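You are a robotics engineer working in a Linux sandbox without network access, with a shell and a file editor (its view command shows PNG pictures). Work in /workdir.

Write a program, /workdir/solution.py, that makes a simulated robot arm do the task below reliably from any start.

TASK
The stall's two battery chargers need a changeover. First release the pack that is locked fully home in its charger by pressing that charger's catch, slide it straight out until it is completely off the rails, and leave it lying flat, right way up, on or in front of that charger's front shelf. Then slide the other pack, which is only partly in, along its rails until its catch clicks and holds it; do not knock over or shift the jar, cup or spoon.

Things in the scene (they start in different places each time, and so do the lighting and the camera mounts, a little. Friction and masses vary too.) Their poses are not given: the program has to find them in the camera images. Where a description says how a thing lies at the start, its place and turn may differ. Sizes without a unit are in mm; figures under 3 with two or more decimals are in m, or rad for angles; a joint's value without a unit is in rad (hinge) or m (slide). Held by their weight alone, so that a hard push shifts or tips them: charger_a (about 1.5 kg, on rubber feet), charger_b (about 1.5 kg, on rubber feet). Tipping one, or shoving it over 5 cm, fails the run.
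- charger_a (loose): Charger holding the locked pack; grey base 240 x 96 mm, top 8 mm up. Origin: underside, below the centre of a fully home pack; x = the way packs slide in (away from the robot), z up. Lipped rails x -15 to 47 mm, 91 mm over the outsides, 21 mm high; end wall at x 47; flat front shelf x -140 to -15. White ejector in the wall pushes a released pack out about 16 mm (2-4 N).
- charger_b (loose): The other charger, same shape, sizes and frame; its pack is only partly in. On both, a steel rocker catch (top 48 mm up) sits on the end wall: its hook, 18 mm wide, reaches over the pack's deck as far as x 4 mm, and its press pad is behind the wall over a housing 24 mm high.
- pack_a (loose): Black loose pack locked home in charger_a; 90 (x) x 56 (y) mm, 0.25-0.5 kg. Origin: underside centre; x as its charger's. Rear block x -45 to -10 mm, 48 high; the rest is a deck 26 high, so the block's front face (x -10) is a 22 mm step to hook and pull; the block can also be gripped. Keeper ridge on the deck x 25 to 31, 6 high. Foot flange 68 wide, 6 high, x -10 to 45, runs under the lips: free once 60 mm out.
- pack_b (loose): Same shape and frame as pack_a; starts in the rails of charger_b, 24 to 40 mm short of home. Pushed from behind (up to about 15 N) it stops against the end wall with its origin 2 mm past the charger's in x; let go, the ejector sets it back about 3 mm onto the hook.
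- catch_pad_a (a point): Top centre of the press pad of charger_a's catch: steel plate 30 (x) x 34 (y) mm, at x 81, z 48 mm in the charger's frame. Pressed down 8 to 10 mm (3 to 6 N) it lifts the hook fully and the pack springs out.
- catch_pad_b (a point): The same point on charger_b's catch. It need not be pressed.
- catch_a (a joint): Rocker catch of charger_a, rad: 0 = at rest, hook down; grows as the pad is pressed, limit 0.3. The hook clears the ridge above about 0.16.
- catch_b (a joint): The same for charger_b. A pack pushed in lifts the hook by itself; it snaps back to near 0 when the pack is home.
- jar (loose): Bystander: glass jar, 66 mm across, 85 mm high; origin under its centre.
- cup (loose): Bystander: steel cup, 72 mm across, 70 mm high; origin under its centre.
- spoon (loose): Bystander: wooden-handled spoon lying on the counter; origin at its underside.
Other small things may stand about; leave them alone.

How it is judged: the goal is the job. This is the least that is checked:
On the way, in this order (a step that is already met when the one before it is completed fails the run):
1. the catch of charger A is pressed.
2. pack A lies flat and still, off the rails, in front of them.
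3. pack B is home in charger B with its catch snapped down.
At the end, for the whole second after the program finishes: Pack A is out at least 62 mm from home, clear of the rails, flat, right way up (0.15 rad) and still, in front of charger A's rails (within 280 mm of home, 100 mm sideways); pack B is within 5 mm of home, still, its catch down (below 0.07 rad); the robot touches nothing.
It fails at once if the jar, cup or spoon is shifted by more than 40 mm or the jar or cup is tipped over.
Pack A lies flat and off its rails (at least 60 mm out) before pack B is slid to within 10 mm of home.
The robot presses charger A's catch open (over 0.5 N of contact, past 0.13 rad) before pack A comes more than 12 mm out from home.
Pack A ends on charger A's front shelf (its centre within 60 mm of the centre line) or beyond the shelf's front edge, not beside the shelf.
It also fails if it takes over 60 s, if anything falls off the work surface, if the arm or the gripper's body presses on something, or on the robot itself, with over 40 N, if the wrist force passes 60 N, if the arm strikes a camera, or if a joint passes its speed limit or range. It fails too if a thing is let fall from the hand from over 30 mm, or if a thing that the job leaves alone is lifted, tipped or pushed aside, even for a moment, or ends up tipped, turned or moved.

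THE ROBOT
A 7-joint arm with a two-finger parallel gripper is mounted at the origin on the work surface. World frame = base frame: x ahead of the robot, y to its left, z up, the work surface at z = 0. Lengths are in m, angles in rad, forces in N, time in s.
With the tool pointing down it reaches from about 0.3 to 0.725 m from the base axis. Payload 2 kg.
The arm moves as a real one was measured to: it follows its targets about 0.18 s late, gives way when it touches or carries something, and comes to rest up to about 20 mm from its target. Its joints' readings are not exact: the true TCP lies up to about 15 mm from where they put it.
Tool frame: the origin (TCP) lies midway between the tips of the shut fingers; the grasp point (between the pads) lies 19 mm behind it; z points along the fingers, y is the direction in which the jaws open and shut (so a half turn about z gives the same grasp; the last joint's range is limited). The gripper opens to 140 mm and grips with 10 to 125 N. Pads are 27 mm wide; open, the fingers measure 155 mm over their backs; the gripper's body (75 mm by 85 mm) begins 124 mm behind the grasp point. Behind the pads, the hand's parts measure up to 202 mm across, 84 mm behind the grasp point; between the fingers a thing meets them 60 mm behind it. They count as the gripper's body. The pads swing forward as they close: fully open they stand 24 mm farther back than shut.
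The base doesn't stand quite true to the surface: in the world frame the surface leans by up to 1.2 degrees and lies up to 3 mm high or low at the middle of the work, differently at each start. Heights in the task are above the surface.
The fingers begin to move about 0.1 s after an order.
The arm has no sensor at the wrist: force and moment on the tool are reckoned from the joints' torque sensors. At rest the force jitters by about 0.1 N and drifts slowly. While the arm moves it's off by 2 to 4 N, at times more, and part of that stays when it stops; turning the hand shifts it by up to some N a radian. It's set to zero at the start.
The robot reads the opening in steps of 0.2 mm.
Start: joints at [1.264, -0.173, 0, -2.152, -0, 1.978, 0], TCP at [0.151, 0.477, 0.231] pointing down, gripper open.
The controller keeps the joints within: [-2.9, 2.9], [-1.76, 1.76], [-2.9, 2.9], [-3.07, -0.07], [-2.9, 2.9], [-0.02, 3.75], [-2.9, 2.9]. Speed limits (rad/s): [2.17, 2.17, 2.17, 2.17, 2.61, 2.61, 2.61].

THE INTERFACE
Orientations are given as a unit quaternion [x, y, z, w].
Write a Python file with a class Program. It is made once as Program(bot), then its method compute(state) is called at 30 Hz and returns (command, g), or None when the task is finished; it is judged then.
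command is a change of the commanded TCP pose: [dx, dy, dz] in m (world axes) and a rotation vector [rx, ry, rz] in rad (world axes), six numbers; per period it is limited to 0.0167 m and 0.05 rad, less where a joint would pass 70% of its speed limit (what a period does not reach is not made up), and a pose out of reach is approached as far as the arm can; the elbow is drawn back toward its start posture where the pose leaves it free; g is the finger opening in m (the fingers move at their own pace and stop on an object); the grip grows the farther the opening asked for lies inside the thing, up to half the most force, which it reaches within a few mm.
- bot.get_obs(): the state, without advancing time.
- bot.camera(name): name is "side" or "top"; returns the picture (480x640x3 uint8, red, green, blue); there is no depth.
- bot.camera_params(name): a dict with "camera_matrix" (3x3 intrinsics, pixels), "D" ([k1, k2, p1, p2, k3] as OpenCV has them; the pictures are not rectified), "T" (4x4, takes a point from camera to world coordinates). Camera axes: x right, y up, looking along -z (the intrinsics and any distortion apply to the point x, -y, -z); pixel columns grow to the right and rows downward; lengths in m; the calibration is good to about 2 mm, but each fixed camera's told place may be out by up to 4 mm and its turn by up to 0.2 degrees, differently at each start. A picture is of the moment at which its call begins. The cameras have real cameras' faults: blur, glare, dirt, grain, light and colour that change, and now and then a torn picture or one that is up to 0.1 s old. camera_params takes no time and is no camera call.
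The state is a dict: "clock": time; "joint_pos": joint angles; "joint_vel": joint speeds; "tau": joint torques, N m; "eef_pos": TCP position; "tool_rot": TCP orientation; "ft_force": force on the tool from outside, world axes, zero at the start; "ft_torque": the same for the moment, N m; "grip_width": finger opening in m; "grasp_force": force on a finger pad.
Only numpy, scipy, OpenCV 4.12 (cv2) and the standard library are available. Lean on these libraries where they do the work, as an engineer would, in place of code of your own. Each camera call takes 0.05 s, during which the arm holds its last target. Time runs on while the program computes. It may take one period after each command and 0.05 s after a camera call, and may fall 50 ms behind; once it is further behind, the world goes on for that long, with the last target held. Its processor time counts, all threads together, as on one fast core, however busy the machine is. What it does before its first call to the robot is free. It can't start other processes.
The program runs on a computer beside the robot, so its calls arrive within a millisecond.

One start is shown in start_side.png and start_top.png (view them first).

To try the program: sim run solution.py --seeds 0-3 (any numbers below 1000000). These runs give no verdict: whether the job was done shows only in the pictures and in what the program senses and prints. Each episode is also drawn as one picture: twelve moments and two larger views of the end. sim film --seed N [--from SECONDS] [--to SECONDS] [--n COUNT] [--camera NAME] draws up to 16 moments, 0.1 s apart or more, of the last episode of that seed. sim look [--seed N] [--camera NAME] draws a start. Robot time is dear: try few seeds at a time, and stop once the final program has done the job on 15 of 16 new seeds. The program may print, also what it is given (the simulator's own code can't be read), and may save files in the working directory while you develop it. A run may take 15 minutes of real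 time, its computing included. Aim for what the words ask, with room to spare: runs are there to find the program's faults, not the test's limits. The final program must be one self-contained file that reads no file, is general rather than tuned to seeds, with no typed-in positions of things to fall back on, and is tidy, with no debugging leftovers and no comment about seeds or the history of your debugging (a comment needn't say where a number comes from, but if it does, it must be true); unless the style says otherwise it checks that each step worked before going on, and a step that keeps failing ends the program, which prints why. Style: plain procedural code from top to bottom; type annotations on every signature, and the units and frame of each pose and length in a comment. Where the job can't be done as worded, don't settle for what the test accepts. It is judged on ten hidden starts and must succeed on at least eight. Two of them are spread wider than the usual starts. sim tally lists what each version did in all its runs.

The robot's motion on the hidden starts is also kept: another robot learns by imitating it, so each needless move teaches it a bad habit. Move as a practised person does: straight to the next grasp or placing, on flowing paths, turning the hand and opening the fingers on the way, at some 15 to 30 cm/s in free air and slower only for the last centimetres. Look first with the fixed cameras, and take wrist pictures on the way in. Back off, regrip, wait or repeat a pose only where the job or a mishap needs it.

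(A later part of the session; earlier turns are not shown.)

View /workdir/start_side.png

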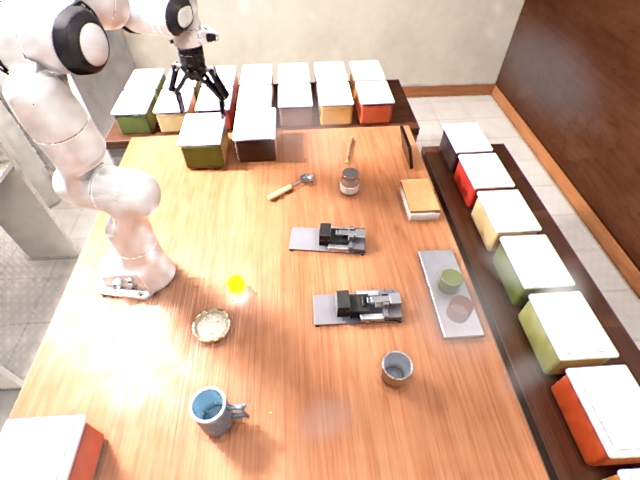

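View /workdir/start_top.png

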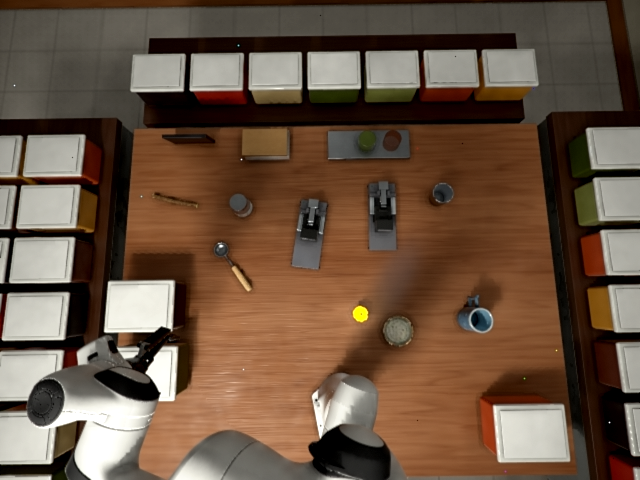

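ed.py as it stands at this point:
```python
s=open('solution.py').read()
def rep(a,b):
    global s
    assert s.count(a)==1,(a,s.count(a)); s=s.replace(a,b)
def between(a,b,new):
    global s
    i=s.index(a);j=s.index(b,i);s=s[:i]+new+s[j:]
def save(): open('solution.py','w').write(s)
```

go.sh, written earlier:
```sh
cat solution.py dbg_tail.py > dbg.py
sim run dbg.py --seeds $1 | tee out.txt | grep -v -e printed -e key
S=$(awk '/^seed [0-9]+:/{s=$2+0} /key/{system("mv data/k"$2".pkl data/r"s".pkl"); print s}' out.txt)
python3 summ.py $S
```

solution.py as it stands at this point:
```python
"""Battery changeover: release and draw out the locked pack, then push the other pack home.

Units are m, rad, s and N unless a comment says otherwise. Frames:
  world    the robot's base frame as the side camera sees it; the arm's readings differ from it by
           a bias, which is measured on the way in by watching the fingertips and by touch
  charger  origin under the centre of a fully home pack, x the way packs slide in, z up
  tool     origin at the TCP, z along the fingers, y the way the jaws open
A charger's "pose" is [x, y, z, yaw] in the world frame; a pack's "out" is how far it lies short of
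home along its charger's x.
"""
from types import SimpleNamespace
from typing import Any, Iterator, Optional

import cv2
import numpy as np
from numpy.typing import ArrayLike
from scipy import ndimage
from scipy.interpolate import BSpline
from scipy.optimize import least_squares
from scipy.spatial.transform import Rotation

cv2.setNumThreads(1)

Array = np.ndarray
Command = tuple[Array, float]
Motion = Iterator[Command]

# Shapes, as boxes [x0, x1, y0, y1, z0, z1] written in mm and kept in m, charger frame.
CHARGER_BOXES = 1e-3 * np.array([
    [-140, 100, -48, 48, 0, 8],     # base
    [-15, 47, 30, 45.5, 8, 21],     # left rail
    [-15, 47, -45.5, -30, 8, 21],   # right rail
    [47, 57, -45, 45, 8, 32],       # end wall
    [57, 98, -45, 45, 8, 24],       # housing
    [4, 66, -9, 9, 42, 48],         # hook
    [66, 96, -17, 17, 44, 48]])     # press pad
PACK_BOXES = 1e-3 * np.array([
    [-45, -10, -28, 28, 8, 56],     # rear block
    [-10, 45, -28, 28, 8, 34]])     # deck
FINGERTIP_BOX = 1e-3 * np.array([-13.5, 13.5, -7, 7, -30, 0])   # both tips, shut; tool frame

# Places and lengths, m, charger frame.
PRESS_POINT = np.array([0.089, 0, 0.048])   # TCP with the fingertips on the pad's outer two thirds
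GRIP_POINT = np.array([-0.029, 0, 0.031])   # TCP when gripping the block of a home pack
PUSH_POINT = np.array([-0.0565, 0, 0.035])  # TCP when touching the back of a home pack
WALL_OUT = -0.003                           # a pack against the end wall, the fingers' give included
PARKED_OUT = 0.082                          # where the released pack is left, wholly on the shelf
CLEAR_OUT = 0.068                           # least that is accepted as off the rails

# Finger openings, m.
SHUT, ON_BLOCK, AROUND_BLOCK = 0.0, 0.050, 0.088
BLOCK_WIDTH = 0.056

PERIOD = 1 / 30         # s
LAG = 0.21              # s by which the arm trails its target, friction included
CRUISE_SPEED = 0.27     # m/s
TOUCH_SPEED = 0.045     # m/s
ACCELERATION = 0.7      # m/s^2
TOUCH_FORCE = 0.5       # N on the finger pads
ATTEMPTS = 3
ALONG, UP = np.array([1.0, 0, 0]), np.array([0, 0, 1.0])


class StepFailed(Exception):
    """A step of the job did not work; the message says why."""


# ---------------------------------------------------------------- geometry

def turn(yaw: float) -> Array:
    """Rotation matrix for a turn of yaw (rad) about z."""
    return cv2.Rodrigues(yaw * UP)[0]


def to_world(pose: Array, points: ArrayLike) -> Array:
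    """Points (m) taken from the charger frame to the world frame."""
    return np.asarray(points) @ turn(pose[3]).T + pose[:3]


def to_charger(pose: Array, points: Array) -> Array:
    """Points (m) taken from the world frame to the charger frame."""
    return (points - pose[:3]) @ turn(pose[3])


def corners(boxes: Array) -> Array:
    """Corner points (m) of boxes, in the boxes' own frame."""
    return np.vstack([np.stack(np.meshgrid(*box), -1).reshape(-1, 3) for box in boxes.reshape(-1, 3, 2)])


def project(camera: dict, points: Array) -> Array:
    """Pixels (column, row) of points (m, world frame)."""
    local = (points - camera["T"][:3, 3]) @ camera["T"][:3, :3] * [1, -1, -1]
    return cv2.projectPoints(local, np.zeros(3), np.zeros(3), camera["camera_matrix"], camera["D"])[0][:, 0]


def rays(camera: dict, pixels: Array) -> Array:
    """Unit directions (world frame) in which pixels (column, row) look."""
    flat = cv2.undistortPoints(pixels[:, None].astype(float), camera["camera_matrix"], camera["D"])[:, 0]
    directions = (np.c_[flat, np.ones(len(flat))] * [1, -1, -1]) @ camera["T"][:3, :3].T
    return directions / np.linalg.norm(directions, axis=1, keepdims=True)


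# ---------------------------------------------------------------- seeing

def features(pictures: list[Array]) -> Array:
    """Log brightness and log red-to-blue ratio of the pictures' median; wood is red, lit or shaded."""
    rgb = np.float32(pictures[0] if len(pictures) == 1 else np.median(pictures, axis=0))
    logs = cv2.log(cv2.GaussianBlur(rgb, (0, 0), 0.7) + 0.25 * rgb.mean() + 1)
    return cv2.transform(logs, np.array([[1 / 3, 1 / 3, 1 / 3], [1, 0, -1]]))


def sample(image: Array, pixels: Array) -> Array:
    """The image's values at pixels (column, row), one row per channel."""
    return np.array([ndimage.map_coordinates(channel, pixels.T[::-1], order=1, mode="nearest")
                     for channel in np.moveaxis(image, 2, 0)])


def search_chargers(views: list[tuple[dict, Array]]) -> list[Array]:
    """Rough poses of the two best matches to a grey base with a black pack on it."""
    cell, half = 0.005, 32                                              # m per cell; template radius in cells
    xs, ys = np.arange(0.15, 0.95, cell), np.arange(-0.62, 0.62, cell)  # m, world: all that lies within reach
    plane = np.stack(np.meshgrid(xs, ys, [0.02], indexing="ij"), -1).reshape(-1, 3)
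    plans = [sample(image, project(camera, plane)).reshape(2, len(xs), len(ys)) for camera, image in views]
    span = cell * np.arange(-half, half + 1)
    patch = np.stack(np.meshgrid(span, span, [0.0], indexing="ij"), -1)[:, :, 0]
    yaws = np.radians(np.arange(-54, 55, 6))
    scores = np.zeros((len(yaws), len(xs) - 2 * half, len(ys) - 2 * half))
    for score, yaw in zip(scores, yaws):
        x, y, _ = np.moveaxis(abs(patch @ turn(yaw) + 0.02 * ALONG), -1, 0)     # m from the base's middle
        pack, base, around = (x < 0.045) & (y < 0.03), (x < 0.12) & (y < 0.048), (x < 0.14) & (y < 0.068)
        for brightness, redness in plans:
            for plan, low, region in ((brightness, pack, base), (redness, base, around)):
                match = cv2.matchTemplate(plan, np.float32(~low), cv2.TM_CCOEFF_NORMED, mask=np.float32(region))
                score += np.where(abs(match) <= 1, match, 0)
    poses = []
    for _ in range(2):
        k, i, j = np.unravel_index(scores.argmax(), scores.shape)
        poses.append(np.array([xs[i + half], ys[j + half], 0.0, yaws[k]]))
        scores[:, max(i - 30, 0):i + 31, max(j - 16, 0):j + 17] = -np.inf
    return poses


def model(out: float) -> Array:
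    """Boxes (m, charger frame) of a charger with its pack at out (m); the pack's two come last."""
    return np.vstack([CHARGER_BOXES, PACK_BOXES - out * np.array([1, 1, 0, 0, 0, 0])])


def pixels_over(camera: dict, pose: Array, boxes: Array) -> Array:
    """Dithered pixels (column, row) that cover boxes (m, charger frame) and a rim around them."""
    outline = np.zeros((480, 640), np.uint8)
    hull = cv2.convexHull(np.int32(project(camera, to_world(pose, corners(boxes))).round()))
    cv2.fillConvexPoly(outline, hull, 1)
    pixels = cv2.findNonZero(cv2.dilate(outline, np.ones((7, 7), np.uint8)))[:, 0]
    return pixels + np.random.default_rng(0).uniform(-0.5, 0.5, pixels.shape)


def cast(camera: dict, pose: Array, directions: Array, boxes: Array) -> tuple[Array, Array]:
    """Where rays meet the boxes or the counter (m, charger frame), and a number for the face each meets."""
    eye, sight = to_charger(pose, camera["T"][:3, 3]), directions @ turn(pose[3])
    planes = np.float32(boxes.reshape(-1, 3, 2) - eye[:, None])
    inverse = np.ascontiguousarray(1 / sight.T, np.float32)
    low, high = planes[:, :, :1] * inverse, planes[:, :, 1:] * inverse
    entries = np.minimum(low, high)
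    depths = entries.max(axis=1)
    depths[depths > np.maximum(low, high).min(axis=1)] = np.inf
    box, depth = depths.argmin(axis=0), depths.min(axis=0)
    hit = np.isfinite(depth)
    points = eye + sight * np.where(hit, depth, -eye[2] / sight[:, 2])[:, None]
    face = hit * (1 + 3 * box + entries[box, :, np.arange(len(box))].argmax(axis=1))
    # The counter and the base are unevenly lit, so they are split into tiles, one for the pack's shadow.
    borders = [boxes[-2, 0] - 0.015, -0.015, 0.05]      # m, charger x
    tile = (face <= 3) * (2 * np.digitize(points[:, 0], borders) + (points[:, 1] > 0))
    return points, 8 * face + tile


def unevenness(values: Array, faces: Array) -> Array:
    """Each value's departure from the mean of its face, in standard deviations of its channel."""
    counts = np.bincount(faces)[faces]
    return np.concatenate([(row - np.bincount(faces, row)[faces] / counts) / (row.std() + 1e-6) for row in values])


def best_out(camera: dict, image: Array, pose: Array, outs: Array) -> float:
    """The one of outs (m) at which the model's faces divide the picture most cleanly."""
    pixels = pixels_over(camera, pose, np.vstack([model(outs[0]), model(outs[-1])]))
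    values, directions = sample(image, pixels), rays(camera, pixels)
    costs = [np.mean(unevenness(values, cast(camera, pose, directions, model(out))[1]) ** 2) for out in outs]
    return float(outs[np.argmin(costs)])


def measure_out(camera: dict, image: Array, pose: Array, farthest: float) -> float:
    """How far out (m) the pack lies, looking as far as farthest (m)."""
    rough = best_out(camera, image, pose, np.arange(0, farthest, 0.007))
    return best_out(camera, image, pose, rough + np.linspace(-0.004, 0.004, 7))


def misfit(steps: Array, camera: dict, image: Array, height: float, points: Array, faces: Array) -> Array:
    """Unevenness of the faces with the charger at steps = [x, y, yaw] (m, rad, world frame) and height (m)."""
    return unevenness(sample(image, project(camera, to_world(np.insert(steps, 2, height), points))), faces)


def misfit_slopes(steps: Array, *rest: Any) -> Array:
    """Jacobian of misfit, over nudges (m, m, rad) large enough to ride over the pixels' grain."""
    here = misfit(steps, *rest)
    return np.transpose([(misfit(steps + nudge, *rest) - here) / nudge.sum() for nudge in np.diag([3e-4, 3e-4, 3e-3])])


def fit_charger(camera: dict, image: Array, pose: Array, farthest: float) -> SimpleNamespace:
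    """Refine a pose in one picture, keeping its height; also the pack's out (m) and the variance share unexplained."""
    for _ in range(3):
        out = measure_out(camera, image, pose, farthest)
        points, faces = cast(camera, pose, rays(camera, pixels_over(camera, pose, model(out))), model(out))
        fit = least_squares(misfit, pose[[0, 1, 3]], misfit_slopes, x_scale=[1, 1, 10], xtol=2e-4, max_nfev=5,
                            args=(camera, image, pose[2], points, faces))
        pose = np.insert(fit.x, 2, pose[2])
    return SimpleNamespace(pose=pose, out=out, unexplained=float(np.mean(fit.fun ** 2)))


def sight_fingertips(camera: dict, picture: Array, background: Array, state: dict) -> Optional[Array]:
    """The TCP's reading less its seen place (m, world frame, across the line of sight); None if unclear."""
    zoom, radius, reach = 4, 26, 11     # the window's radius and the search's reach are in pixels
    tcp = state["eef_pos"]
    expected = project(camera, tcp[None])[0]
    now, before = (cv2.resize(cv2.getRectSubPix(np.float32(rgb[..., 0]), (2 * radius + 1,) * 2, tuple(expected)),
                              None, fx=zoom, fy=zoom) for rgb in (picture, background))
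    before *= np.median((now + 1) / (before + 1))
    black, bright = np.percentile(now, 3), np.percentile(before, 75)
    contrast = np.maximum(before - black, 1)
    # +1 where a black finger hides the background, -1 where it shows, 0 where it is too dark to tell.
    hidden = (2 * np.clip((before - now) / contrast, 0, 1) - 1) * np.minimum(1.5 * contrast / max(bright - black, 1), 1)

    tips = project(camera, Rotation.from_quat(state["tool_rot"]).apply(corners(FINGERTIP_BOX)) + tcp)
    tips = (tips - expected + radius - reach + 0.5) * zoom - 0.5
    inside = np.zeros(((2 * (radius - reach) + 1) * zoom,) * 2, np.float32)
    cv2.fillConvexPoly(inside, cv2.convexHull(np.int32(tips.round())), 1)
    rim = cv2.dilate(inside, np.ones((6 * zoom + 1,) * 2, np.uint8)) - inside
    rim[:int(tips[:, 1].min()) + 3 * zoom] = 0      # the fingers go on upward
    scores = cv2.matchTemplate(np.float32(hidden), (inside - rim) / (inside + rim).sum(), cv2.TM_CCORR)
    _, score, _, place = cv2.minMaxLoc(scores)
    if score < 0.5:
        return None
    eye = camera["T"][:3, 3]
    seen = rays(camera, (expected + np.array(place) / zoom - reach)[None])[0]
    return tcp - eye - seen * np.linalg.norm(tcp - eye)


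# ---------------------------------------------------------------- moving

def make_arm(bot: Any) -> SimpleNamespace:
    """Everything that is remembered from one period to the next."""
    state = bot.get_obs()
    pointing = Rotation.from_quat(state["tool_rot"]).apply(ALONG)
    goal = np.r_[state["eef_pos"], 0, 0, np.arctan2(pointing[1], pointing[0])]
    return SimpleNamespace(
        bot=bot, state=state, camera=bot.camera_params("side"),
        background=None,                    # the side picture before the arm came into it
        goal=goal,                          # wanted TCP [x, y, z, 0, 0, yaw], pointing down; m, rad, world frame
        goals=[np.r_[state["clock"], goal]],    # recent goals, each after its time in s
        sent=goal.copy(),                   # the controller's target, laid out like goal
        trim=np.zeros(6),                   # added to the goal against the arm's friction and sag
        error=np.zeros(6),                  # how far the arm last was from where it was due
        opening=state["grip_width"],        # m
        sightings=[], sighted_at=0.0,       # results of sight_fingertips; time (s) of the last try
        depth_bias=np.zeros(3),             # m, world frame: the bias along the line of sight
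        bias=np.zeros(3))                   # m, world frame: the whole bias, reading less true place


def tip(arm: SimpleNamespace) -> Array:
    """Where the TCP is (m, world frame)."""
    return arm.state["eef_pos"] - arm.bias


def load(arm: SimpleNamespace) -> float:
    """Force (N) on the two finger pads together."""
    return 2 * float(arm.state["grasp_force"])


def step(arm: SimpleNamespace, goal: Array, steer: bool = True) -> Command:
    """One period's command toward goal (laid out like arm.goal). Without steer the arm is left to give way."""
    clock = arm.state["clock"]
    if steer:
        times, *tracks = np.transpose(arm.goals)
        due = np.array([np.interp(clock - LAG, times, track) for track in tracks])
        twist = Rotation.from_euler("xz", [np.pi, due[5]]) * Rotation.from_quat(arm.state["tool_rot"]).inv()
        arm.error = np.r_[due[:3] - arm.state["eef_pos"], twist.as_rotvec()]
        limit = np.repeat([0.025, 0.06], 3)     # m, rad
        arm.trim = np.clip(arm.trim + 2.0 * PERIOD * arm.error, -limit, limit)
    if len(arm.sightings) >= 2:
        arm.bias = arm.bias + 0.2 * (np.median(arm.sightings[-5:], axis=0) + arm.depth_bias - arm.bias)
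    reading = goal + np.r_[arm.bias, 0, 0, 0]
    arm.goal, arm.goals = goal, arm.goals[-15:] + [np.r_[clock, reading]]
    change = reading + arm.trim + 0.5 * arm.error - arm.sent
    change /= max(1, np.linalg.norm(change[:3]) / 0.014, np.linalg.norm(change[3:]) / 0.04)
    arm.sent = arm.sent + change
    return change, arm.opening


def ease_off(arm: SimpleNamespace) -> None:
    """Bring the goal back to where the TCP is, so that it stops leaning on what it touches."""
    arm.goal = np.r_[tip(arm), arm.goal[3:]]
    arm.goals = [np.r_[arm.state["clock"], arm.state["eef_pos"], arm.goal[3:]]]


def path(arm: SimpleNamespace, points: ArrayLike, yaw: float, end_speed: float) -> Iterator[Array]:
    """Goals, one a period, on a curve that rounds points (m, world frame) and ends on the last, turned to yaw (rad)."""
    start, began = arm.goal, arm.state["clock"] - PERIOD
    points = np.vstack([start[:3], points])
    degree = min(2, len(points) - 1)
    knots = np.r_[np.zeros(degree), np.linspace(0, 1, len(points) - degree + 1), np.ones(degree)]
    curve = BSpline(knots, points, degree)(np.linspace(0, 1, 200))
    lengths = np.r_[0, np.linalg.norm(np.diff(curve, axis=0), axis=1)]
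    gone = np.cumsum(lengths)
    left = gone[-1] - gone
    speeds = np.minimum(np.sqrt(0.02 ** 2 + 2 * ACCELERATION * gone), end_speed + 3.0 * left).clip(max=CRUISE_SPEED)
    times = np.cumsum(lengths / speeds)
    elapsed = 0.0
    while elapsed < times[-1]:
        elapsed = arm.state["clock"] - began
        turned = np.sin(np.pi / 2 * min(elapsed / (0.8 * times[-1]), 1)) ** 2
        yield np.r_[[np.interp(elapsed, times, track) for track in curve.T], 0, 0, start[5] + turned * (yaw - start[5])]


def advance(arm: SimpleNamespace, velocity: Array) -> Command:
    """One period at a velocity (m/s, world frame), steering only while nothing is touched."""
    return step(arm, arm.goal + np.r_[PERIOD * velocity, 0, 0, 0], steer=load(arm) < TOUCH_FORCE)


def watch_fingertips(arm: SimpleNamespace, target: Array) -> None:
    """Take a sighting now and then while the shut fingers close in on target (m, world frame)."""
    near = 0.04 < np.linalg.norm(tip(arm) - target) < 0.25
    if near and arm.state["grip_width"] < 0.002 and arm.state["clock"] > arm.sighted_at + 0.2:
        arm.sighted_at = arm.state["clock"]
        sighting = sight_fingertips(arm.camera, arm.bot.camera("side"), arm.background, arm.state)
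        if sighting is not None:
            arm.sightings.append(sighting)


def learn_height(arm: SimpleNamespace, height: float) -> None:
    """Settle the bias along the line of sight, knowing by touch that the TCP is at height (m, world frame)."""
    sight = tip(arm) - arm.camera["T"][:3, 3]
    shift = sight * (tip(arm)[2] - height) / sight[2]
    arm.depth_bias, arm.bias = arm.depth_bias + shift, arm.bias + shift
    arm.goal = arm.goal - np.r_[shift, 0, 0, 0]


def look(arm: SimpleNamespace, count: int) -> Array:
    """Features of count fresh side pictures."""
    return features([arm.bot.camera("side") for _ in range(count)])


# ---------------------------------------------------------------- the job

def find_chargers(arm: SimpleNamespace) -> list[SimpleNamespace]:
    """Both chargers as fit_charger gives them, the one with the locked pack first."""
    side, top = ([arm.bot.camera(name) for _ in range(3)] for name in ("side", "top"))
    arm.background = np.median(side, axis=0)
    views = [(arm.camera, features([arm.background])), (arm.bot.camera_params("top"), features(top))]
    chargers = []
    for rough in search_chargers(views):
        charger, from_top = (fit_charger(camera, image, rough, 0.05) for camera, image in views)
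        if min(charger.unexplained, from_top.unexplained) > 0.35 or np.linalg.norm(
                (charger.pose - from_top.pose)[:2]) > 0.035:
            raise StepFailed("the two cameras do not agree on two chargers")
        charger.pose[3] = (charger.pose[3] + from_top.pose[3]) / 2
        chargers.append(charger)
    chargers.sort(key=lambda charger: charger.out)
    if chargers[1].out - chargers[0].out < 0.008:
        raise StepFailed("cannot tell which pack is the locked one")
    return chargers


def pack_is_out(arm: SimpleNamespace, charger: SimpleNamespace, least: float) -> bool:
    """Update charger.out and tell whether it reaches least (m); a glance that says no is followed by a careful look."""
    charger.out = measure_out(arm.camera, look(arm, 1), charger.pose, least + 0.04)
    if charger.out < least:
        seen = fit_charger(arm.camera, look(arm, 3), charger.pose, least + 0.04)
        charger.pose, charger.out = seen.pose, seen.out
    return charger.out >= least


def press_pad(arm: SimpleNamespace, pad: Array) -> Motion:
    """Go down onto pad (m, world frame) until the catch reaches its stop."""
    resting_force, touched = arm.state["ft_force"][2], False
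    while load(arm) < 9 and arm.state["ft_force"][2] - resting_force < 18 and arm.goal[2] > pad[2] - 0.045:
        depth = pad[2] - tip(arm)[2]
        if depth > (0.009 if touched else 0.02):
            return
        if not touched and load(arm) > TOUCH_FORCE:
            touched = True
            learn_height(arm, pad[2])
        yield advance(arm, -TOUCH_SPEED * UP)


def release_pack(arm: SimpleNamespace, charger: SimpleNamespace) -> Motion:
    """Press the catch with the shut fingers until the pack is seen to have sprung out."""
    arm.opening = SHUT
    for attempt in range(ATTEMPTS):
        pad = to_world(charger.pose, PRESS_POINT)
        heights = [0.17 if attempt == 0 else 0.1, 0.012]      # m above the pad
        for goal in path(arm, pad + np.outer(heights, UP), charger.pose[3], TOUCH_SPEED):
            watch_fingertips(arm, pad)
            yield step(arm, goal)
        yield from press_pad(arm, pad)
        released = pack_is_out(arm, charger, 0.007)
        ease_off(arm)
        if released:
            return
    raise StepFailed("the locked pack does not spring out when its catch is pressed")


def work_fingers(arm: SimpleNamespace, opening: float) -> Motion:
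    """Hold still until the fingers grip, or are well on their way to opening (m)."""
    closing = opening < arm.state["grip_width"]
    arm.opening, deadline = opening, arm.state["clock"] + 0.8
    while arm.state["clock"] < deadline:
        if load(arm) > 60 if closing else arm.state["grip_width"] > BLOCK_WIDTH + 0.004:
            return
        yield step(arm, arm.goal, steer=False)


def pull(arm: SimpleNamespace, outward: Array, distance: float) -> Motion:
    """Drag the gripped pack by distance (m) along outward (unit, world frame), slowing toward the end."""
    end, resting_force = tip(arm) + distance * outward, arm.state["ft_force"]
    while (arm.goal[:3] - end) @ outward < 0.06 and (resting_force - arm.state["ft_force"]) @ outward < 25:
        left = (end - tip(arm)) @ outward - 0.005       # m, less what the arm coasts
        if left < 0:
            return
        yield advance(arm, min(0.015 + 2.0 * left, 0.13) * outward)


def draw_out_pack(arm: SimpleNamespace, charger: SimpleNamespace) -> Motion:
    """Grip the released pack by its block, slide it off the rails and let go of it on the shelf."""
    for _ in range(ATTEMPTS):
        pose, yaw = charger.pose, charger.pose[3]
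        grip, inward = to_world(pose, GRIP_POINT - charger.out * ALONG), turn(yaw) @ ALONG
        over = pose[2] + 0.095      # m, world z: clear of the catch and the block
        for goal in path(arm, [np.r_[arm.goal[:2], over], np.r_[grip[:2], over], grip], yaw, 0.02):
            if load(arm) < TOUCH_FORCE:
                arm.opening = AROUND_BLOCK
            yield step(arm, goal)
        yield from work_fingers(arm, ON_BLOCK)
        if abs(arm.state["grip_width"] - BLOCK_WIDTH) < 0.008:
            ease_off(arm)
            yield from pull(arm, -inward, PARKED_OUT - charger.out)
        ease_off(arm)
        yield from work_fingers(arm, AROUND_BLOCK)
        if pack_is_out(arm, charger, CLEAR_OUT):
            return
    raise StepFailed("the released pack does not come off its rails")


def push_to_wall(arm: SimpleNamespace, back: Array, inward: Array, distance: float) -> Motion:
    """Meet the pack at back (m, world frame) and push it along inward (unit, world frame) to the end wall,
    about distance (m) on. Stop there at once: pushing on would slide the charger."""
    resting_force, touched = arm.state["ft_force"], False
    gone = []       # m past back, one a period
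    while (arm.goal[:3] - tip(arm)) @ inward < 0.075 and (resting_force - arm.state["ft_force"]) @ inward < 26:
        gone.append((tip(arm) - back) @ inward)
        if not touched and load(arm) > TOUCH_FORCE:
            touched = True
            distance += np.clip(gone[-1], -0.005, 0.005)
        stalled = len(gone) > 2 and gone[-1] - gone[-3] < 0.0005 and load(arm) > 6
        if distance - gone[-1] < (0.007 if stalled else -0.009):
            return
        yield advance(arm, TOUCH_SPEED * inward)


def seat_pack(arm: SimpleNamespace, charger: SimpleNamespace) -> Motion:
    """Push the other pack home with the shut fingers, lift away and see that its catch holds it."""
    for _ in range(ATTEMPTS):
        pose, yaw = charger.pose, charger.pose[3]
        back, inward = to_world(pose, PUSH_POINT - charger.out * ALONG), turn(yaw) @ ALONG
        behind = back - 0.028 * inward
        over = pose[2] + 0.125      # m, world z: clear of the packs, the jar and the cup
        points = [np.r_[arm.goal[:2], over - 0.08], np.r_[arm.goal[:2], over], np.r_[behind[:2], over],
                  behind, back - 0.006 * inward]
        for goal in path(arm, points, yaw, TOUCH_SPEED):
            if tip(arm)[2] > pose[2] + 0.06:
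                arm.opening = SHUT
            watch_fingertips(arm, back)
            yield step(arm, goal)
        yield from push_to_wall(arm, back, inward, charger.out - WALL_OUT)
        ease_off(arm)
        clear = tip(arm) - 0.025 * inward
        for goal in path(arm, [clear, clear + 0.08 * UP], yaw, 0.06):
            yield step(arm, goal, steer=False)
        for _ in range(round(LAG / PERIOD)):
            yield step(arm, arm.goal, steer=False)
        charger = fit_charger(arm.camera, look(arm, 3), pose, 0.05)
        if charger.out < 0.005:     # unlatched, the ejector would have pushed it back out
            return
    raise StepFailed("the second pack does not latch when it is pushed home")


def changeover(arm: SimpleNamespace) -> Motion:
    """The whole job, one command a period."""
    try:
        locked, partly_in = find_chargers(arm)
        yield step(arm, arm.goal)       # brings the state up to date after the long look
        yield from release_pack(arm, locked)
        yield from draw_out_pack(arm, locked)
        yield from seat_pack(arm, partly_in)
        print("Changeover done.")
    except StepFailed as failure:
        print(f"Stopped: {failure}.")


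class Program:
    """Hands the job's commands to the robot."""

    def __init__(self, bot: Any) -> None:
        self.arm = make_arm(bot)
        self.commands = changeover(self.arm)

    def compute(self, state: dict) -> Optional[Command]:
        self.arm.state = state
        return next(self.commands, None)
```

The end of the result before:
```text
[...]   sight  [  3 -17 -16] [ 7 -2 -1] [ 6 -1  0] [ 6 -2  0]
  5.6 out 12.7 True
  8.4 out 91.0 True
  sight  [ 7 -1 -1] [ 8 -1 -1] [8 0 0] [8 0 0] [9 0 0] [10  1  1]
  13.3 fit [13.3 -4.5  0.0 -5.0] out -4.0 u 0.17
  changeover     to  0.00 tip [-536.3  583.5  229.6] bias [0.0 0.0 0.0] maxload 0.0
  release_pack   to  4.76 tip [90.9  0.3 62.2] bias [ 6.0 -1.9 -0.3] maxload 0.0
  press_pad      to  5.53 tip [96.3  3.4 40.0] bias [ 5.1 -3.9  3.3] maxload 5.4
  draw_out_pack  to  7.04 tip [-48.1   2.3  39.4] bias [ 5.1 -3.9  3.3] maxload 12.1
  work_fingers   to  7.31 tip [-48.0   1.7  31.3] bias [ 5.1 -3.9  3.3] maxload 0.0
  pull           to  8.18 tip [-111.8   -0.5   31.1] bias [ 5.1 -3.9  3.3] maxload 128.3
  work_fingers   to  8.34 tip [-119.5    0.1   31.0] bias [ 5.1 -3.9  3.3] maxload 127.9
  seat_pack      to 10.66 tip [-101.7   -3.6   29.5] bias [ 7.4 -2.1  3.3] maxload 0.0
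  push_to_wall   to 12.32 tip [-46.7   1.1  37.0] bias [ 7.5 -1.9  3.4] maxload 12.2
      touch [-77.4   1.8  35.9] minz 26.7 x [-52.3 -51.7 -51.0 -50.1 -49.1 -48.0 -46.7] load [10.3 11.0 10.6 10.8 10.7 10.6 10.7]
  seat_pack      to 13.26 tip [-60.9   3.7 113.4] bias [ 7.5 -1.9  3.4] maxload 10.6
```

```bash
cd /workdir; python3 summ.py 5 -v | sed -n '/push_to_wall/,$p' | head -58; sim film --seed 5 --from 10.8 --to 13.4 --n 8 --camera side
```

View /workdir/pics/film_13_5.png

```text
  push_to_wall   to 12.32 tip [-46.7   1.1  37.0] bias [ 7.5 -1.9  3.4] maxload 12.2
      10.69 [-80.7   0.0  35.0] [-99.7  -4.3  27.5] tr [ 1.8  1.5 -1.7] F [ 5.2 -0.9 -0.8] 0 0.0
      10.72 [-79.2  -0.0  35.0] [-97.4  -4.6  26.7] tr [ 2.4  1.7 -1.1] F [ 5.8 -2.9 -0.7] 0 0.0
      10.76 [-77.7  -0.0  35.0] [-94.5  -4.3  26.8] tr [ 3.0  2.0 -0.5] F [ 3.8 -1.5  0.2] 0 0.0
      10.79 [-76.2  -0.0  35.0] [-91.3  -3.5  27.8] tr [ 3.5  2.2 -0.1] F [ 3.2 -0.6 -0.1] 0 0.0
      10.82 [-74.7  -0.0  35.0] [-87.9  -2.4  29.3] tr [3.8 2.4 0.3] F [3.9 0.3 0.8] 0 0.0
      10.86 [-73.2  -0.0  35.0] [-84.6  -1.2  31.1] tr [4.0 2.4 0.6] F [ 4.3 -1.4  0.2] 0 0.0
      10.89 [-71.7  -0.0  35.0] [-81.5   0.1  33.1] tr [4.0 2.4 0.7] F [ 5.4 -2.5 -0.4] 0 0.0
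      10.93 [-70.2  -0.0  35.0] [-79.2   1.1  34.7] tr [4.0 2.3 0.7] F [ 3.5 -1.5 -0.5] 0 0.3
      10.96 [-68.7  -0.0  35.0] [-77.4   1.8  35.9] tr [4.0 2.3 0.7] F [ 5.0 -1.5 -0.9] 0 0.7
      10.99 [-67.2  -0.0  35.0] [-76.4   2.2  36.7] tr [4.0 2.3 0.7] F [ 3.6 -0.6 -1.6] 0 1.7
      11.03 [-65.7  -0.0  35.0] [-76.3   2.2  36.8] tr [4.0 2.3 0.7] F [ 3.1 -1.1 -1.7] 0 1.5
      11.06 [-64.2  -0.0  35.0] [-76.3   2.1  36.5] tr [4.0 2.3 0.7] F [ 2.6 -1.6  1.9] -0 2.6
      11.09 [-62.7  -0.0  35.0] [-76.3   2.1  36.5] tr [4.0 2.3 0.7] F [ 1.8 -1.2  2.0] 0 3.3
      11.12 [-61.2  -0.0  35.0] [-76.2   2.0  36.5] tr [4.0 2.3 0.7] F [ 1.8 -1.3  0.1] 0 3.0
      11.16 [-59.7  -0.0  35.0] [-76.0   2.0  36.5] tr [4.0 2.3 0.7] F [ 2.2 -1.4  0.2] 0 2.9
      11.19 [-58.2  -0.0  35.0] [-75.6   2.0  36.5] tr [4.0 2.3 0.7] F [ 2.0 -1.7  1.0] 0 3.3
      11.22 [-56.7  -0.0  35.0] [-74.9   2.1  36.5] tr [4.0 2.3 0.7] F [ 2.5 -1.2  0.8] 0 3.2
      11.26 [-55.2  -0.0  35.0] [-74.0   2.1  36.5] tr [4.0 2.3 0.7] F [ 1.6 -1.6  1.6] 0 3.4
      11.29 [-53.7  -0.0  35.0] [-73.1   2.1  36.5] tr [4.0 2.3 0.7] F [ 1.0 -0.8  1.4] 0 3.7
      11.32 [-52.2  -0.0  35.0] [-72.0   2.2  36.6] tr [4.0 2.3 0.7] F [ 2.0 -1.0  0.9] 0 3.8
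      11.36 [-50.7  -0.0  35.0] [-71.0   2.2  36.6] tr [4.0 2.3 0.7] F [ 1.0 -0.3  1.9] 0 6.2
      11.39 [-49.2  -0.0  35.0] [-70.5   2.0  36.6] tr [4.0 2.3 0.7] F [-2.5 -0.1  3.7] 0 7.2
      11.43 [-47.7  -0.0  35.0] [-70.4   1.8  36.6] tr [4.0 2.3 0.7] F [-2.0  0.4  1.9] 0 6.6
      11.46 [-46.2  -0.0  35.0] [-70.3   1.8  36.6] tr [4.0 2.3 0.7] F [-2.8 -0.5  4.0] 0 7.3
      11.49 [-44.7  -0.0  35.0] [-70.1   1.8  36.7] tr [4.0 2.3 0.7] F [-3.2 -0.6  2.7] 0 7.0
      11.53 [-43.2  -0.0  35.0] [-69.9   1.8  36.7] tr [4.0 2.3 0.7] F [-3.6 -0.5  2.9] 0 7.5
      11.56 [-41.7  -0.0  35.0] [-69.5   1.8  36.7] tr [4.0 2.3 0.7] F [-3.0 -0.2  3.3] 0 7.6
      11.59 [-40.2  -0.0  35.0] [-69.0   1.8  36.7] tr [4.0 2.3 0.7] F [-3.8  0.5  3.8] 0 8.0
      11.62 [-38.7  -0.0  35.0] [-68.4   1.8  36.7] tr [4.0 2.3 0.7] F [-4.3  0.1  4.3] 0 8.3
      11.66 [-37.2  -0.0  35.0] [-67.7   1.8  36.8] tr [4.0 2.3 0.7] F [-4.9 -0.6  5.0] 0 8.6
      11.69 [-35.7  -0.0  35.0] [-67.1   1.8  36.8] tr [4.0 2.3 0.7] F [-5.2 -0.4  5.4] 0 9.0
      11.72 [-34.2  -0.0  35.0] [-66.4   1.7  36.8] tr [4.0 2.3 0.7] F [-6.2 -0.9  5.3] 0 9.4
      11.76 [-32.7  -0.0  35.0] [-65.6   1.8  36.8] tr [4.0 2.3 0.7] F [-5.9 -2.1  2.4] 0 7.3
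      11.79 [-31.2  -0.0  35.0] [-64.2   1.9  36.8] tr [4.0 2.3 0.7] F [-5.5 -2.5  4.2] 0 8.3
      11.82 [-29.7  -0.0  35.0] [-62.8   1.9  36.8] tr [4.0 2.3 0.7] F [-6.1 -2.1  4.5] 0 8.1
      11.86 [-28.2  -0.0  35.0] [-61.3   1.8  36.8] tr [4.0 2.3 0.7] F [-4.8 -1.8  3.1] 0 8.0
      11.89 [-26.7  -0.0  35.0] [-59.8   1.7  36.8] tr [4.0 2.3 0.7] F [-4.8 -1.7  4.4] 0 8.4
      11.93 [-25.2  -0.0  35.0] [-58.2   1.6  36.8] tr [4.0 2.3 0.7] F [-3.8 -0.6  3.2] 0 8.4
      11.96 [-23.7  -0.0  35.0] [-56.6   1.6  36.8] tr [4.0 2.3 0.7] F [-2.8 -0.7  3.6] 0 6.6
      11.99 [-22.2  -0.0  35.0] [-54.7   1.7  36.8] tr [4.0 2.3 0.7] F [-7.4 -1.0  8.4] 0 12.2
      12.03 [-20.7  -0.0  35.0] [-54.1   1.3  36.8] tr [4.0 2.3 0.7] F [-5.4 -0.3  6.0] 0 10.6
      12.06 [-19.2  -0.0  35.0] [-53.5   1.2  36.9] tr [4.0 2.3 0.7] F [-4.9 -1.1  4.4] 0 10.1
      12.09 [-17.7  -0.0  35.0] [-52.9   1.1  36.9] tr [4.0 2.3 0.7] F [-6.1 -0.8  5.8] 0 11.0
      12.12 [-16.2  -0.0  35.0] [-52.3   1.1  36.9] tr [4.0 2.3 0.7] F [-4.9 -1.7  4.3] 0 10.3
      12.16 [-14.7  -0.0  35.0] [-51.7   1.0  36.9] tr [4.0 2.3 0.7] F [-6.5 -1.7  5.4] 0 11.0
      12.19 [-13.2  -0.0  35.0] [-51.0   1.0  36.9] tr [4.0 2.3 0.7] F [-6.0 -0.7  4.6] 0 10.6
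      12.22 [-11.7  -0.0  35.0] [-50.1   1.0  36.9] tr [4.0 2.3 0.7] F [-5.7  0.1  5.3] 0 10.8
      12.26 [-10.2  -0.0  35.0] [-49.1   1.1  37.0] tr [4.0 2.3 0.7] F [-6.2 -1.7  5.7] 0 10.7
      12.29 [-8.7 -0.0 35.0] [-48.0   1.1  37.0] tr [4.0 2.3 0.7] F [-7.4 -2.9  5.5] 0 10.6
      12.32 [-7.2 -0.0 35.0] [-46.7   1.1  37.0] tr [4.0 2.3 0.7] F [-7.2 -2.6  4.8] 0 10.7
      touch [-77.4   1.8  35.9] minz 26.7 x [-52.3 -51.7 -51.0 -50.1 -49.1 -48.0 -46.7] load [10.3 11.0 10.6 10.8 10.7 10.6 10.7]
  seat_pack      to 13.26 tip [-60.9   3.7 113.4] bias [ 7.5 -1.9  3.4] maxload 10.6
      12.36 [-46.5   1.1  37.0] [-45.3   1.1  37.0] tr [4.0 2.3 0.7] F [-7.9 -1.1  4.6] 0 10.6
      12.46 [-54.1   1.1  40.0] [-41.0   1.2  36.9] tr [4.0 2.3 0.7] F [-2.8 -1.4  4.7] 0 9.5
      12.56 [-62.5   1.1  52.5] [-42.1   2.2  36.5] tr [4.0 2.3 0.7] F [ 4.0 -3.0  0.9] 0 1.1
      12.66 [-67.5   1.1  72.5] [-47.9   5.2  36.3] tr [4.0 2.3 0.7] F [ 6.5 -1.9 -1.5] 0 0.0
      12.76 [-69.4   1.1  89.1] [-53.7   8.5  42.4] tr [4.0 2.3 0.7] F [ 3.3 -1.2 -2.1] 0 0.0
picture: /workdir/pics/part_0_5.png
```

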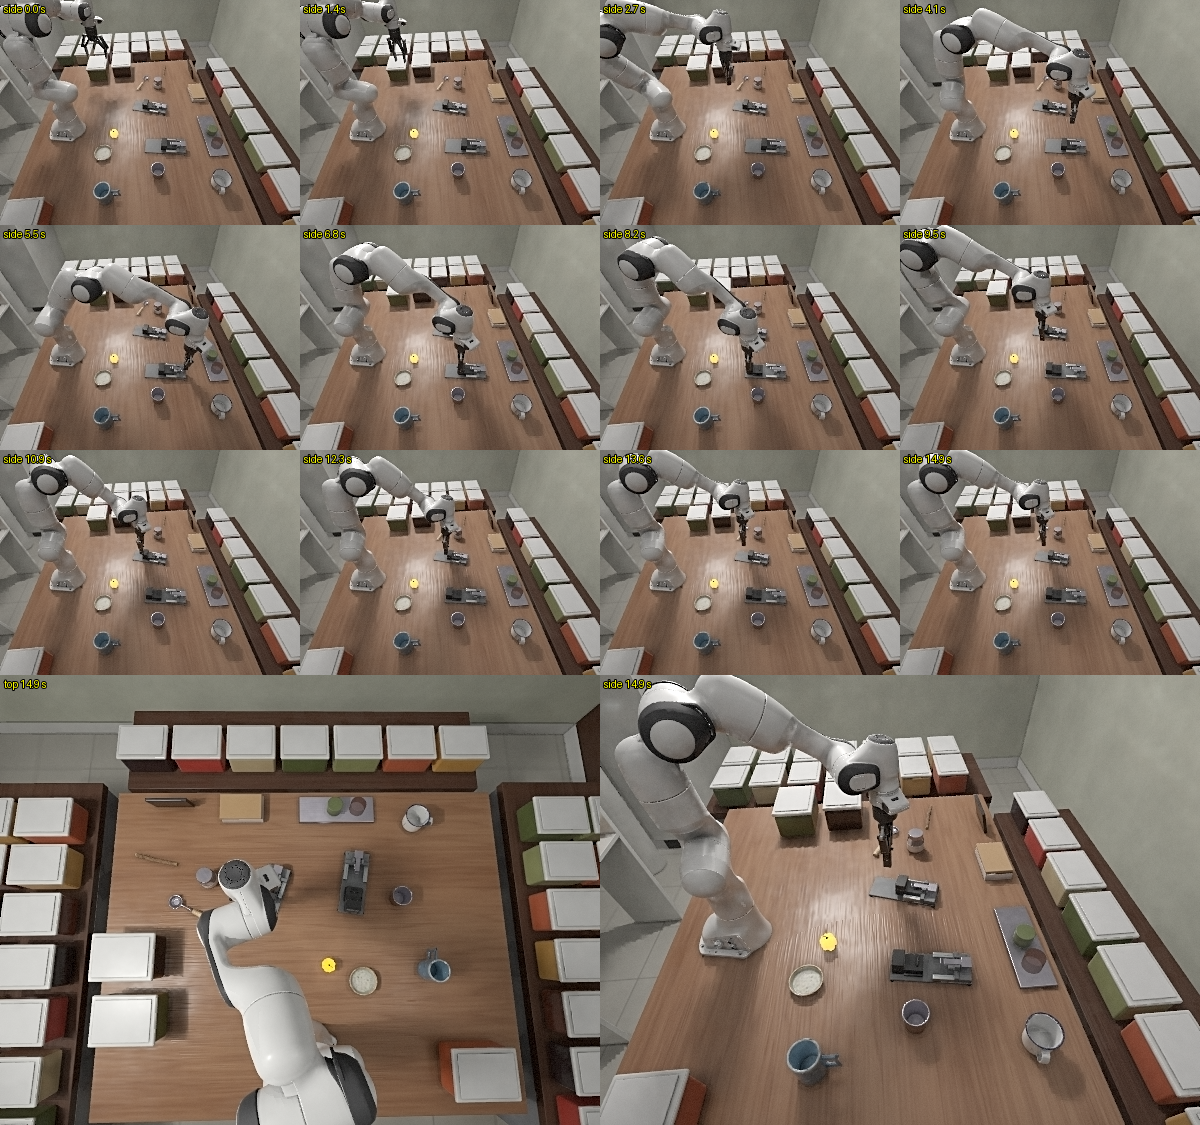

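```bash
cd /workdir; python3 - <<'E'
from ed import *
between('def push_to_wall(','def seat_pack','''def push_to_wall(arm: SimpleNamespace, back: Array, inward: Array,
                 distance: float) -> Generator[Command, None, bool]:
    """Meet the pack at back (m, world frame) and push it along inward (unit, world frame) to the end wall,
    about distance (m) on. Tells whether the wall was felt; pushing on from there would slide the charger."""
    resting_force, touched = arm.state["ft_force"], False
    gone, loads = [], []        # m past back and N on the pads, one of each a period
    while (arm.goal[:3] - tip(arm)) @ inward < 0.075 and (resting_force - arm.state["ft_force"]) @ inward < 26:
        gone.append((tip(arm) - back) @ inward)
        loads.append(load(arm))
        if not touched and loads[-1] > TOUCH_FORCE:
            touched = True
            distance += np.clip(gone[-1], -0.005, 0.005)
        if gone[-1] > distance + 0.009:
            return False
        if gone[-1] > distance - 0.008 and len(gone) > 2 and loads[-1] > 7:
            jolted, stalled = loads[-1] - min(loads[-3:]) > 3, gone[-1] - gone[-3] < 0.0005
            if jolted or stalled:
                return True
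        # Bearing down while the catch resists makes the charger's feet hold better.
        bear_down = 0.25 if loads[-1] > 3 else 0.0
        yield advance(arm, TOUCH_SPEED * (inward - bear_down * UP))
    return False


''')
rep('import Any, Iterator','import Any, Generator, Iterator')
rep('        yield from push_to_wall','        felt_wall = yield from push_to_wall')
rep('if charger.out < 0.005:     # unlatched','if felt_wall and charger.out < 0.008:       # unlatched')
rep('    arm.opening = SHUT\n    for attempt','    arm.opening = SHUT\n    sprung_out = charger.out + 0.007        # m\n    for attempt')
rep('pack_is_out(arm, charger, 0.007)','pack_is_out(arm, charger, sprung_out)')
rep('PARKED_OUT = 0.082','PARKED_OUT = 0.081')
rep('outward - 0.005 ','outward - 0.007 ')
# bias
rep('ATTEMPTS = 3\n','USUAL_BIAS = np.array([0.006, -0.004, 0.007])   # m, world frame: the TCP\'s reading less its true place\nATTEMPTS = 3\n')
rep('''background: Array, state: dict) -> Optional[Array]:
    """The TCP's reading less its seen place (m, world frame, across the line of sight); None if unclear."""''','''background: Array, state: dict, bias: Array) -> Optional[Array]:
    """The bias (m, world frame), corrected across the line of sight by the shut fingers' image; None if unclear."""''')
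rep('tcp = state["eef_pos"]\n','tcp = state["eef_pos"] - bias\n')
rep('zoom, radius, reach = 4, 26, 11  ','zoom, radius, reach = 4, 24, 9   ')
rep('return tcp - eye - seen','return state["eef_pos"] - eye - seen')
between('        depth_bias=np','\n\ndef tip','        bias=USUAL_BIAS)                    # m, world frame: the TCP\'s reading less its true place\n')
between('    goal = np.r_[state["eef_pos"], 0, 0, np','        trim=','''    reading = np.r_[state["eef_pos"], 0, 0, np.arctan2(pointing[1], pointing[0])]
    goal, history = reading - np.r_[USUAL_BIAS, 0, 0, 0], [np.r_[state["clock"], reading]]
    return SimpleNamespace(
        bot=bot, state=state, camera=bot.camera_params("side"),
        background=None,                    # the side picture before the arm came into it
        goal=goal,                          # wanted TCP [x, y, z, 0, 0, yaw], pointing down; m, rad, world frame
        history=history,                    # recent goals with the bias added, each after its time in s
        sent=reading,                       # the controller's target, laid out like goal
''')
rep('np.transpose(arm.goals)','np.transpose(arm.history)')
rep('arm.goal, arm.goals = goal, arm.goals[-15:]','arm.goal, arm.history = goal, arm.history[-15:]')
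rep('arm.goals = [','arm.history = [')
rep('len(arm.sightings) >= 2','len(arm.sightings) >= 3')
rep(' + arm.depth_bias - arm.bias',' - arm.bias')
rep('arm.background, arm.state)','arm.background, arm.state, arm.bias)')
rep('arm.depth_bias, arm.bias = arm.depth_bias + shift, arm.bias + shift','arm.sightings, arm.bias = [sighting + shift for sighting in arm.sightings], arm.bias + shift')
save()
E
bash go.sh 5-9 | grep -v -e changeover -e drawn
```

```text
seed 5: ran (14.54 s, 0.74 s of it while the program computed)
  peaks (forces smoothed over 0.04 s; joint_speed as a share of its limit): {'wrist_N': 16.34, 'joint_speed': 0.65}
    Changeover done.
seed 6: ran (13.42 s, 0.97 s of it while the program computed)
  peaks (forces smoothed over 0.04 s; joint_speed as a share of its limit): {'wrist_N': 18.59, 'joint_speed': 0.53}
    Changeover done.
seed 7: ran (15.12 s, 0.94 s of it while the program computed)
  peaks (forces smoothed over 0.04 s; joint_speed as a share of its limit): {'wrist_N': 15.42, 'joint_speed': 0.6}
    Changeover done.
seed 8: ran (13.62 s, 0.77 s of it while the program computed)
  peaks (forces smoothed over 0.04 s; joint_speed as a share of its limit): {'wrist_N': 17.46, 'joint_speed': 0.61}
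    Changeover done.
seed 9: ran (13.96 s, 1.27 s of it while the program computed)
  peaks (forces smoothed over 0.04 s; joint_speed as a share of its limit): {'wrist_N': 17.91, 'joint_speed': 0.51}
    Changeover done.
5 run
== seed 5
  A [ 589.3 -184.3    0.0 -156.9] -1.3 0.14 B [ 524.2  144.6    0.0 -307.8] 19.7 0.19
  sight  [  3 -20 -10] [ 6 -5  6] [ 5 -6  5] [ 4 -6  5] [ 5 -4  6]
  5.7 out 11.3 True
  8.5 out 89.7 True
  sight  [3 1 9] [ 8 -5  3] [ 8 -5  3] [ 9 -5  4] [ 9 -4  4] [10 -4  4]
  13.0 fit [ 1.4 -0.4  0.0 -1.4] out -2.7 u 0.16
  release_pack   to  4.78 tip [89.3 -1.8 64.2] bias [ 4.6 -5.5  5.4] maxload 0.0
  press_pad      to  5.67 tip [94.6  0.4 39.8] bias [ 5.0 -4.6  3.8] maxload 5.7
  draw_out_pack  to  7.19 tip [-47.1   2.0  39.0] bias [ 5.0 -4.6  3.8] maxload 12.6
  work_fingers   to  7.46 tip [-46.9   1.8  31.1] bias [ 5.0 -4.6  3.8] maxload 0.0
  pull           to  8.29 tip [-107.0    0.1   31.0] bias [ 5.0 -4.6  3.8] maxload 128.5
  work_fingers   to  8.46 tip [-115.8    0.5   30.9] bias [ 5.0 -4.6  3.8] maxload 128.0
  seat_pack      to 10.78 tip [-102.8   -3.2   30.2] bias [ 8.6 -4.6  3.6] maxload 0.0
  push_to_wall   to 12.04 tip [-58.3   1.1  35.1] bias [ 8.8 -4.6  3.6] maxload 10.0
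      touch [-81.9   0.2  32.8] minz 27.0 x [-67.3 -66.1 -64.7 -63.1 -61.5 -60.0 -58.3] load [8.6 9.7 8.6 9.6 9.4 9.8 8.2]
  seat_pack      to 12.97 tip [-72.3   3.4 111.3] bias [ 8.8 -4.6  3.6] maxload 16.3
== seed 6
  A [521.1 246.3   0.0 -92.8] -1.3 0.12 B [ 555.8  -55.5    0.0 -120.4] 22.3 0.13
  sight  - [ 6 -4  6] [ 5 -4  6] [ 4 -4  6] [ 5 -5  5]
  4.6 out 15.3 True
  7.4 out 85.3 True
  sight  - [10 -8  8] [ 6 -9  8] [ 6 -9  8] [ 6 -8  8]
  11.9 fit [  0.2   0.1   0.0 -12.4] out -1.3 u 0.12
  release_pack   to  3.83 tip [92.7  0.2 63.8] bias [ 5.1 -4.4  6.4] maxload 0.0
  press_pad      to  4.59 tip [93.7  6.1 40.8] bias [ 4.5 -7.7  9.2] maxload 5.6
  draw_out_pack  to  6.11 tip [-49.3  -2.6  38.8] bias [ 4.5 -7.7  9.2] maxload 12.6
  work_fingers   to  6.38 tip [-48.9   0.7  32.2] bias [ 4.5 -7.7  9.2] maxload 10.2
  pull           to  7.21 tip [-106.4    6.5   33.5] bias [ 4.5 -7.7  9.2] maxload 127.1
  work_fingers   to  7.38 tip [-114.3    6.7   33.5] bias [ 4.5 -7.7  9.2] maxload 126.1
  seat_pack      to  9.54 tip [-103.9   -1.9   31.3] bias [ 6.1 -8.5  8.2] maxload 0.0
  push_to_wall   to 10.91 tip [-57.7  -2.3  36.0] bias [ 6.1 -8.5  8.1] maxload 11.6
      touch [-78.9  -2.6  35.3] minz 28.2 x [-67.4 -65.9 -64.4 -62.6 -61.0 -59.5 -57.7] load [ 9.3 10.7 10.2 10.4 10.9 10.8  8.5]
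  seat_pack      to 11.84 tip [-71.9   1.0 112.5] bias [ 6.1 -8.5  8.1] maxload 16.3
== seed 7
  A [ 525.0 -250.0    0.0 -190.5] 0.0 0.18 B [492.0 138.7   0.0 232.4] 35.0 0.15
  sight  [ 8 -6  5] [ 7 -7  5] [ 7 -7  5] [ 6 -7  5] [ 6 -6  6]
  6.0 out 18.3 True
  8.8 out 95.3 True
  sight  [ 8 -6  5] [ 9 -6  5] [ 9 -6  4] [10 -5  6] [10 -4  6]
  13.6 fit [1.4 0.9 0.0 1.7] out 0.0 u 0.15
  release_pack   to  5.07 tip [91.7 -3.3 63.6] bias [ 7.0 -6.5  5.3] maxload 0.0
  press_pad      to  5.93 tip [96.4  1.1 39.7] bias [ 7.1 -6.2  4.6] maxload 5.5
  draw_out_pack  to  7.48 tip [-52.7   2.2  38.6] bias [ 7.1 -6.2  4.6] maxload 13.1
  work_fingers   to  7.75 tip [-52.5   2.7  30.7] bias [ 7.1 -6.2  4.6] maxload 1.2
  pull           to  8.55 tip [-105.5    0.8   30.5] bias [ 7.1 -6.2  4.6] maxload 128.5
  work_fingers   to  8.72 tip [-113.8    1.0   30.2] bias [ 7.1 -6.2  4.6] maxload 127.7
  seat_pack      to 11.02 tip [-117.6    4.4   33.3] bias [ 9.2 -5.8  4.9] maxload 0.0
  push_to_wall   to 12.65 tip [-55.1   1.2  33.7] bias [ 9.2 -5.8  4.9] maxload 9.5
      touch [-85.7   0.3  36.2] minz 28.1 x [-63.9 -62.3 -60.7 -59.1 -57.7 -55.9 -55.1] load [8.5 8.5 8.6 8.8 6.9 7.3 9.1]
  seat_pack      to 13.58 tip [-71.9  -2.1 107.2] bias [ 9.2 -5.8  4.9] maxload 11.5
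== seed 8
  A [549.4 244.2   0.0 198.8] 1.3 0.12 B [483.8 -64.4   0.0 -88.7] 35.0 0.15
  sight  [ 7 -1 12] [ 7 -1 11] [13 -3  8] [ 7  0 12] [ 7  0 12]
  4.6 out 15.3 True
  7.4 out 80.0 True
  sight  [8 4 5] [8 4 4] [8 3 3] [7 2 3] [8 2 3]
  12.0 fit [ 0.7  0.1  0.0 -7.0] out -1.3 u 0.13
  release_pack   to  3.60 tip [92.5 -0.1 64.2] bias [ 6.9 -0.9 11.3] maxload 0.0
  press_pad      to  4.60 tip [91.6 -2.6 41.5] bias [7.9 5.5 5.8] maxload 8.1
  draw_out_pack  to  6.12 tip [-51.0  -0.6  38.6] bias [7.9 5.5 5.8] maxload 12.6
  work_fingers   to  6.38 tip [-50.8  -0.5  31.1] bias [7.9 5.5 5.8] maxload 0.8
  pull           to  7.22 tip [-108.5    1.9   31.5] bias [7.9 5.5 5.8] maxload 128.7
  work_fingers   to  7.38 tip [-116.5    1.6   31.3] bias [7.9 5.5 5.8] maxload 127.3
  seat_pack      to  9.48 tip [-119.6   -2.7   38.4] bias [7.8 3.4 3.7] maxload 0.0
  push_to_wall   to 11.05 tip [-56.5  -0.8  34.9] bias [7.8 3.1 3.5] maxload 11.1
      touch [-87.9  -0.4  34.9] minz 31.9 x [-66.2 -64.8 -63.2 -61.6 -59.9 -58.3 -56.5] load [8.4 9.6 8.8 9.4 9.7 8.6 8.2]
  seat_pack      to 11.98 tip [-72.4   3.6 108.8] bias [7.8 3.1 3.5] maxload 12.9
== seed 9
  A [490.3 -13.6   0.0 189.7] 1.3 0.15 B [611.0 165.0   0.0 288.2] 26.7 0.14
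  sight  [10 -5  5] [10 -5  6] [10 -5  6] - [11 -4  6]
  5.3 out 14.0 True
  8.1 out 81.3 True
  sight  [10 -4  4] [10 -4  4] [11 -3  5]
  12.4 fit [-1.2 -0.6  0.0 -7.0] out -1.3 u 0.12
  release_pack   to  4.47 tip [90.0 -3.0 64.3] bias [10.1 -5.0  5.9] maxload 0.0
  press_pad      to  5.28 tip [93.3 -3.5 41.7] bias [10.4 -3.6  4.2] maxload 5.3
  draw_out_pack  to  6.79 tip [-48.6   1.2  37.2] bias [10.4 -3.6  4.2] maxload 12.9
  work_fingers   to  7.06 tip [-48.4   0.7  31.0] bias [10.4 -3.6  4.2] maxload 8.6
  pull           to  7.89 tip [-105.6   -1.1   32.1] bias [10.4 -3.6  4.2] maxload 128.3
  work_fingers   to  8.06 tip [-114.1   -0.4   32.1] bias [10.4 -3.6  4.2] maxload 127.7
  seat_pack      to  9.86 tip [-103.3    4.7   31.1] bias [10.4 -3.6  4.3] maxload 0.0
  push_to_wall   to 11.39 tip [-54.0   1.3  36.4] bias [10.4 -3.6  4.3] maxload 11.4
      touch [-78.8   1.5  38.4] minz 28.8 x [-63.9 -62.3 -60.8 -59.1 -57.5 -56.0 -54.0] load [ 9.3 10.6 10.0 10.4 10.6 10.6  8.9]
  seat_pack      to 12.32 tip [-63.9  -0.3 112.3] bias [10.4 -3.6  4.3] maxload 14.0
```

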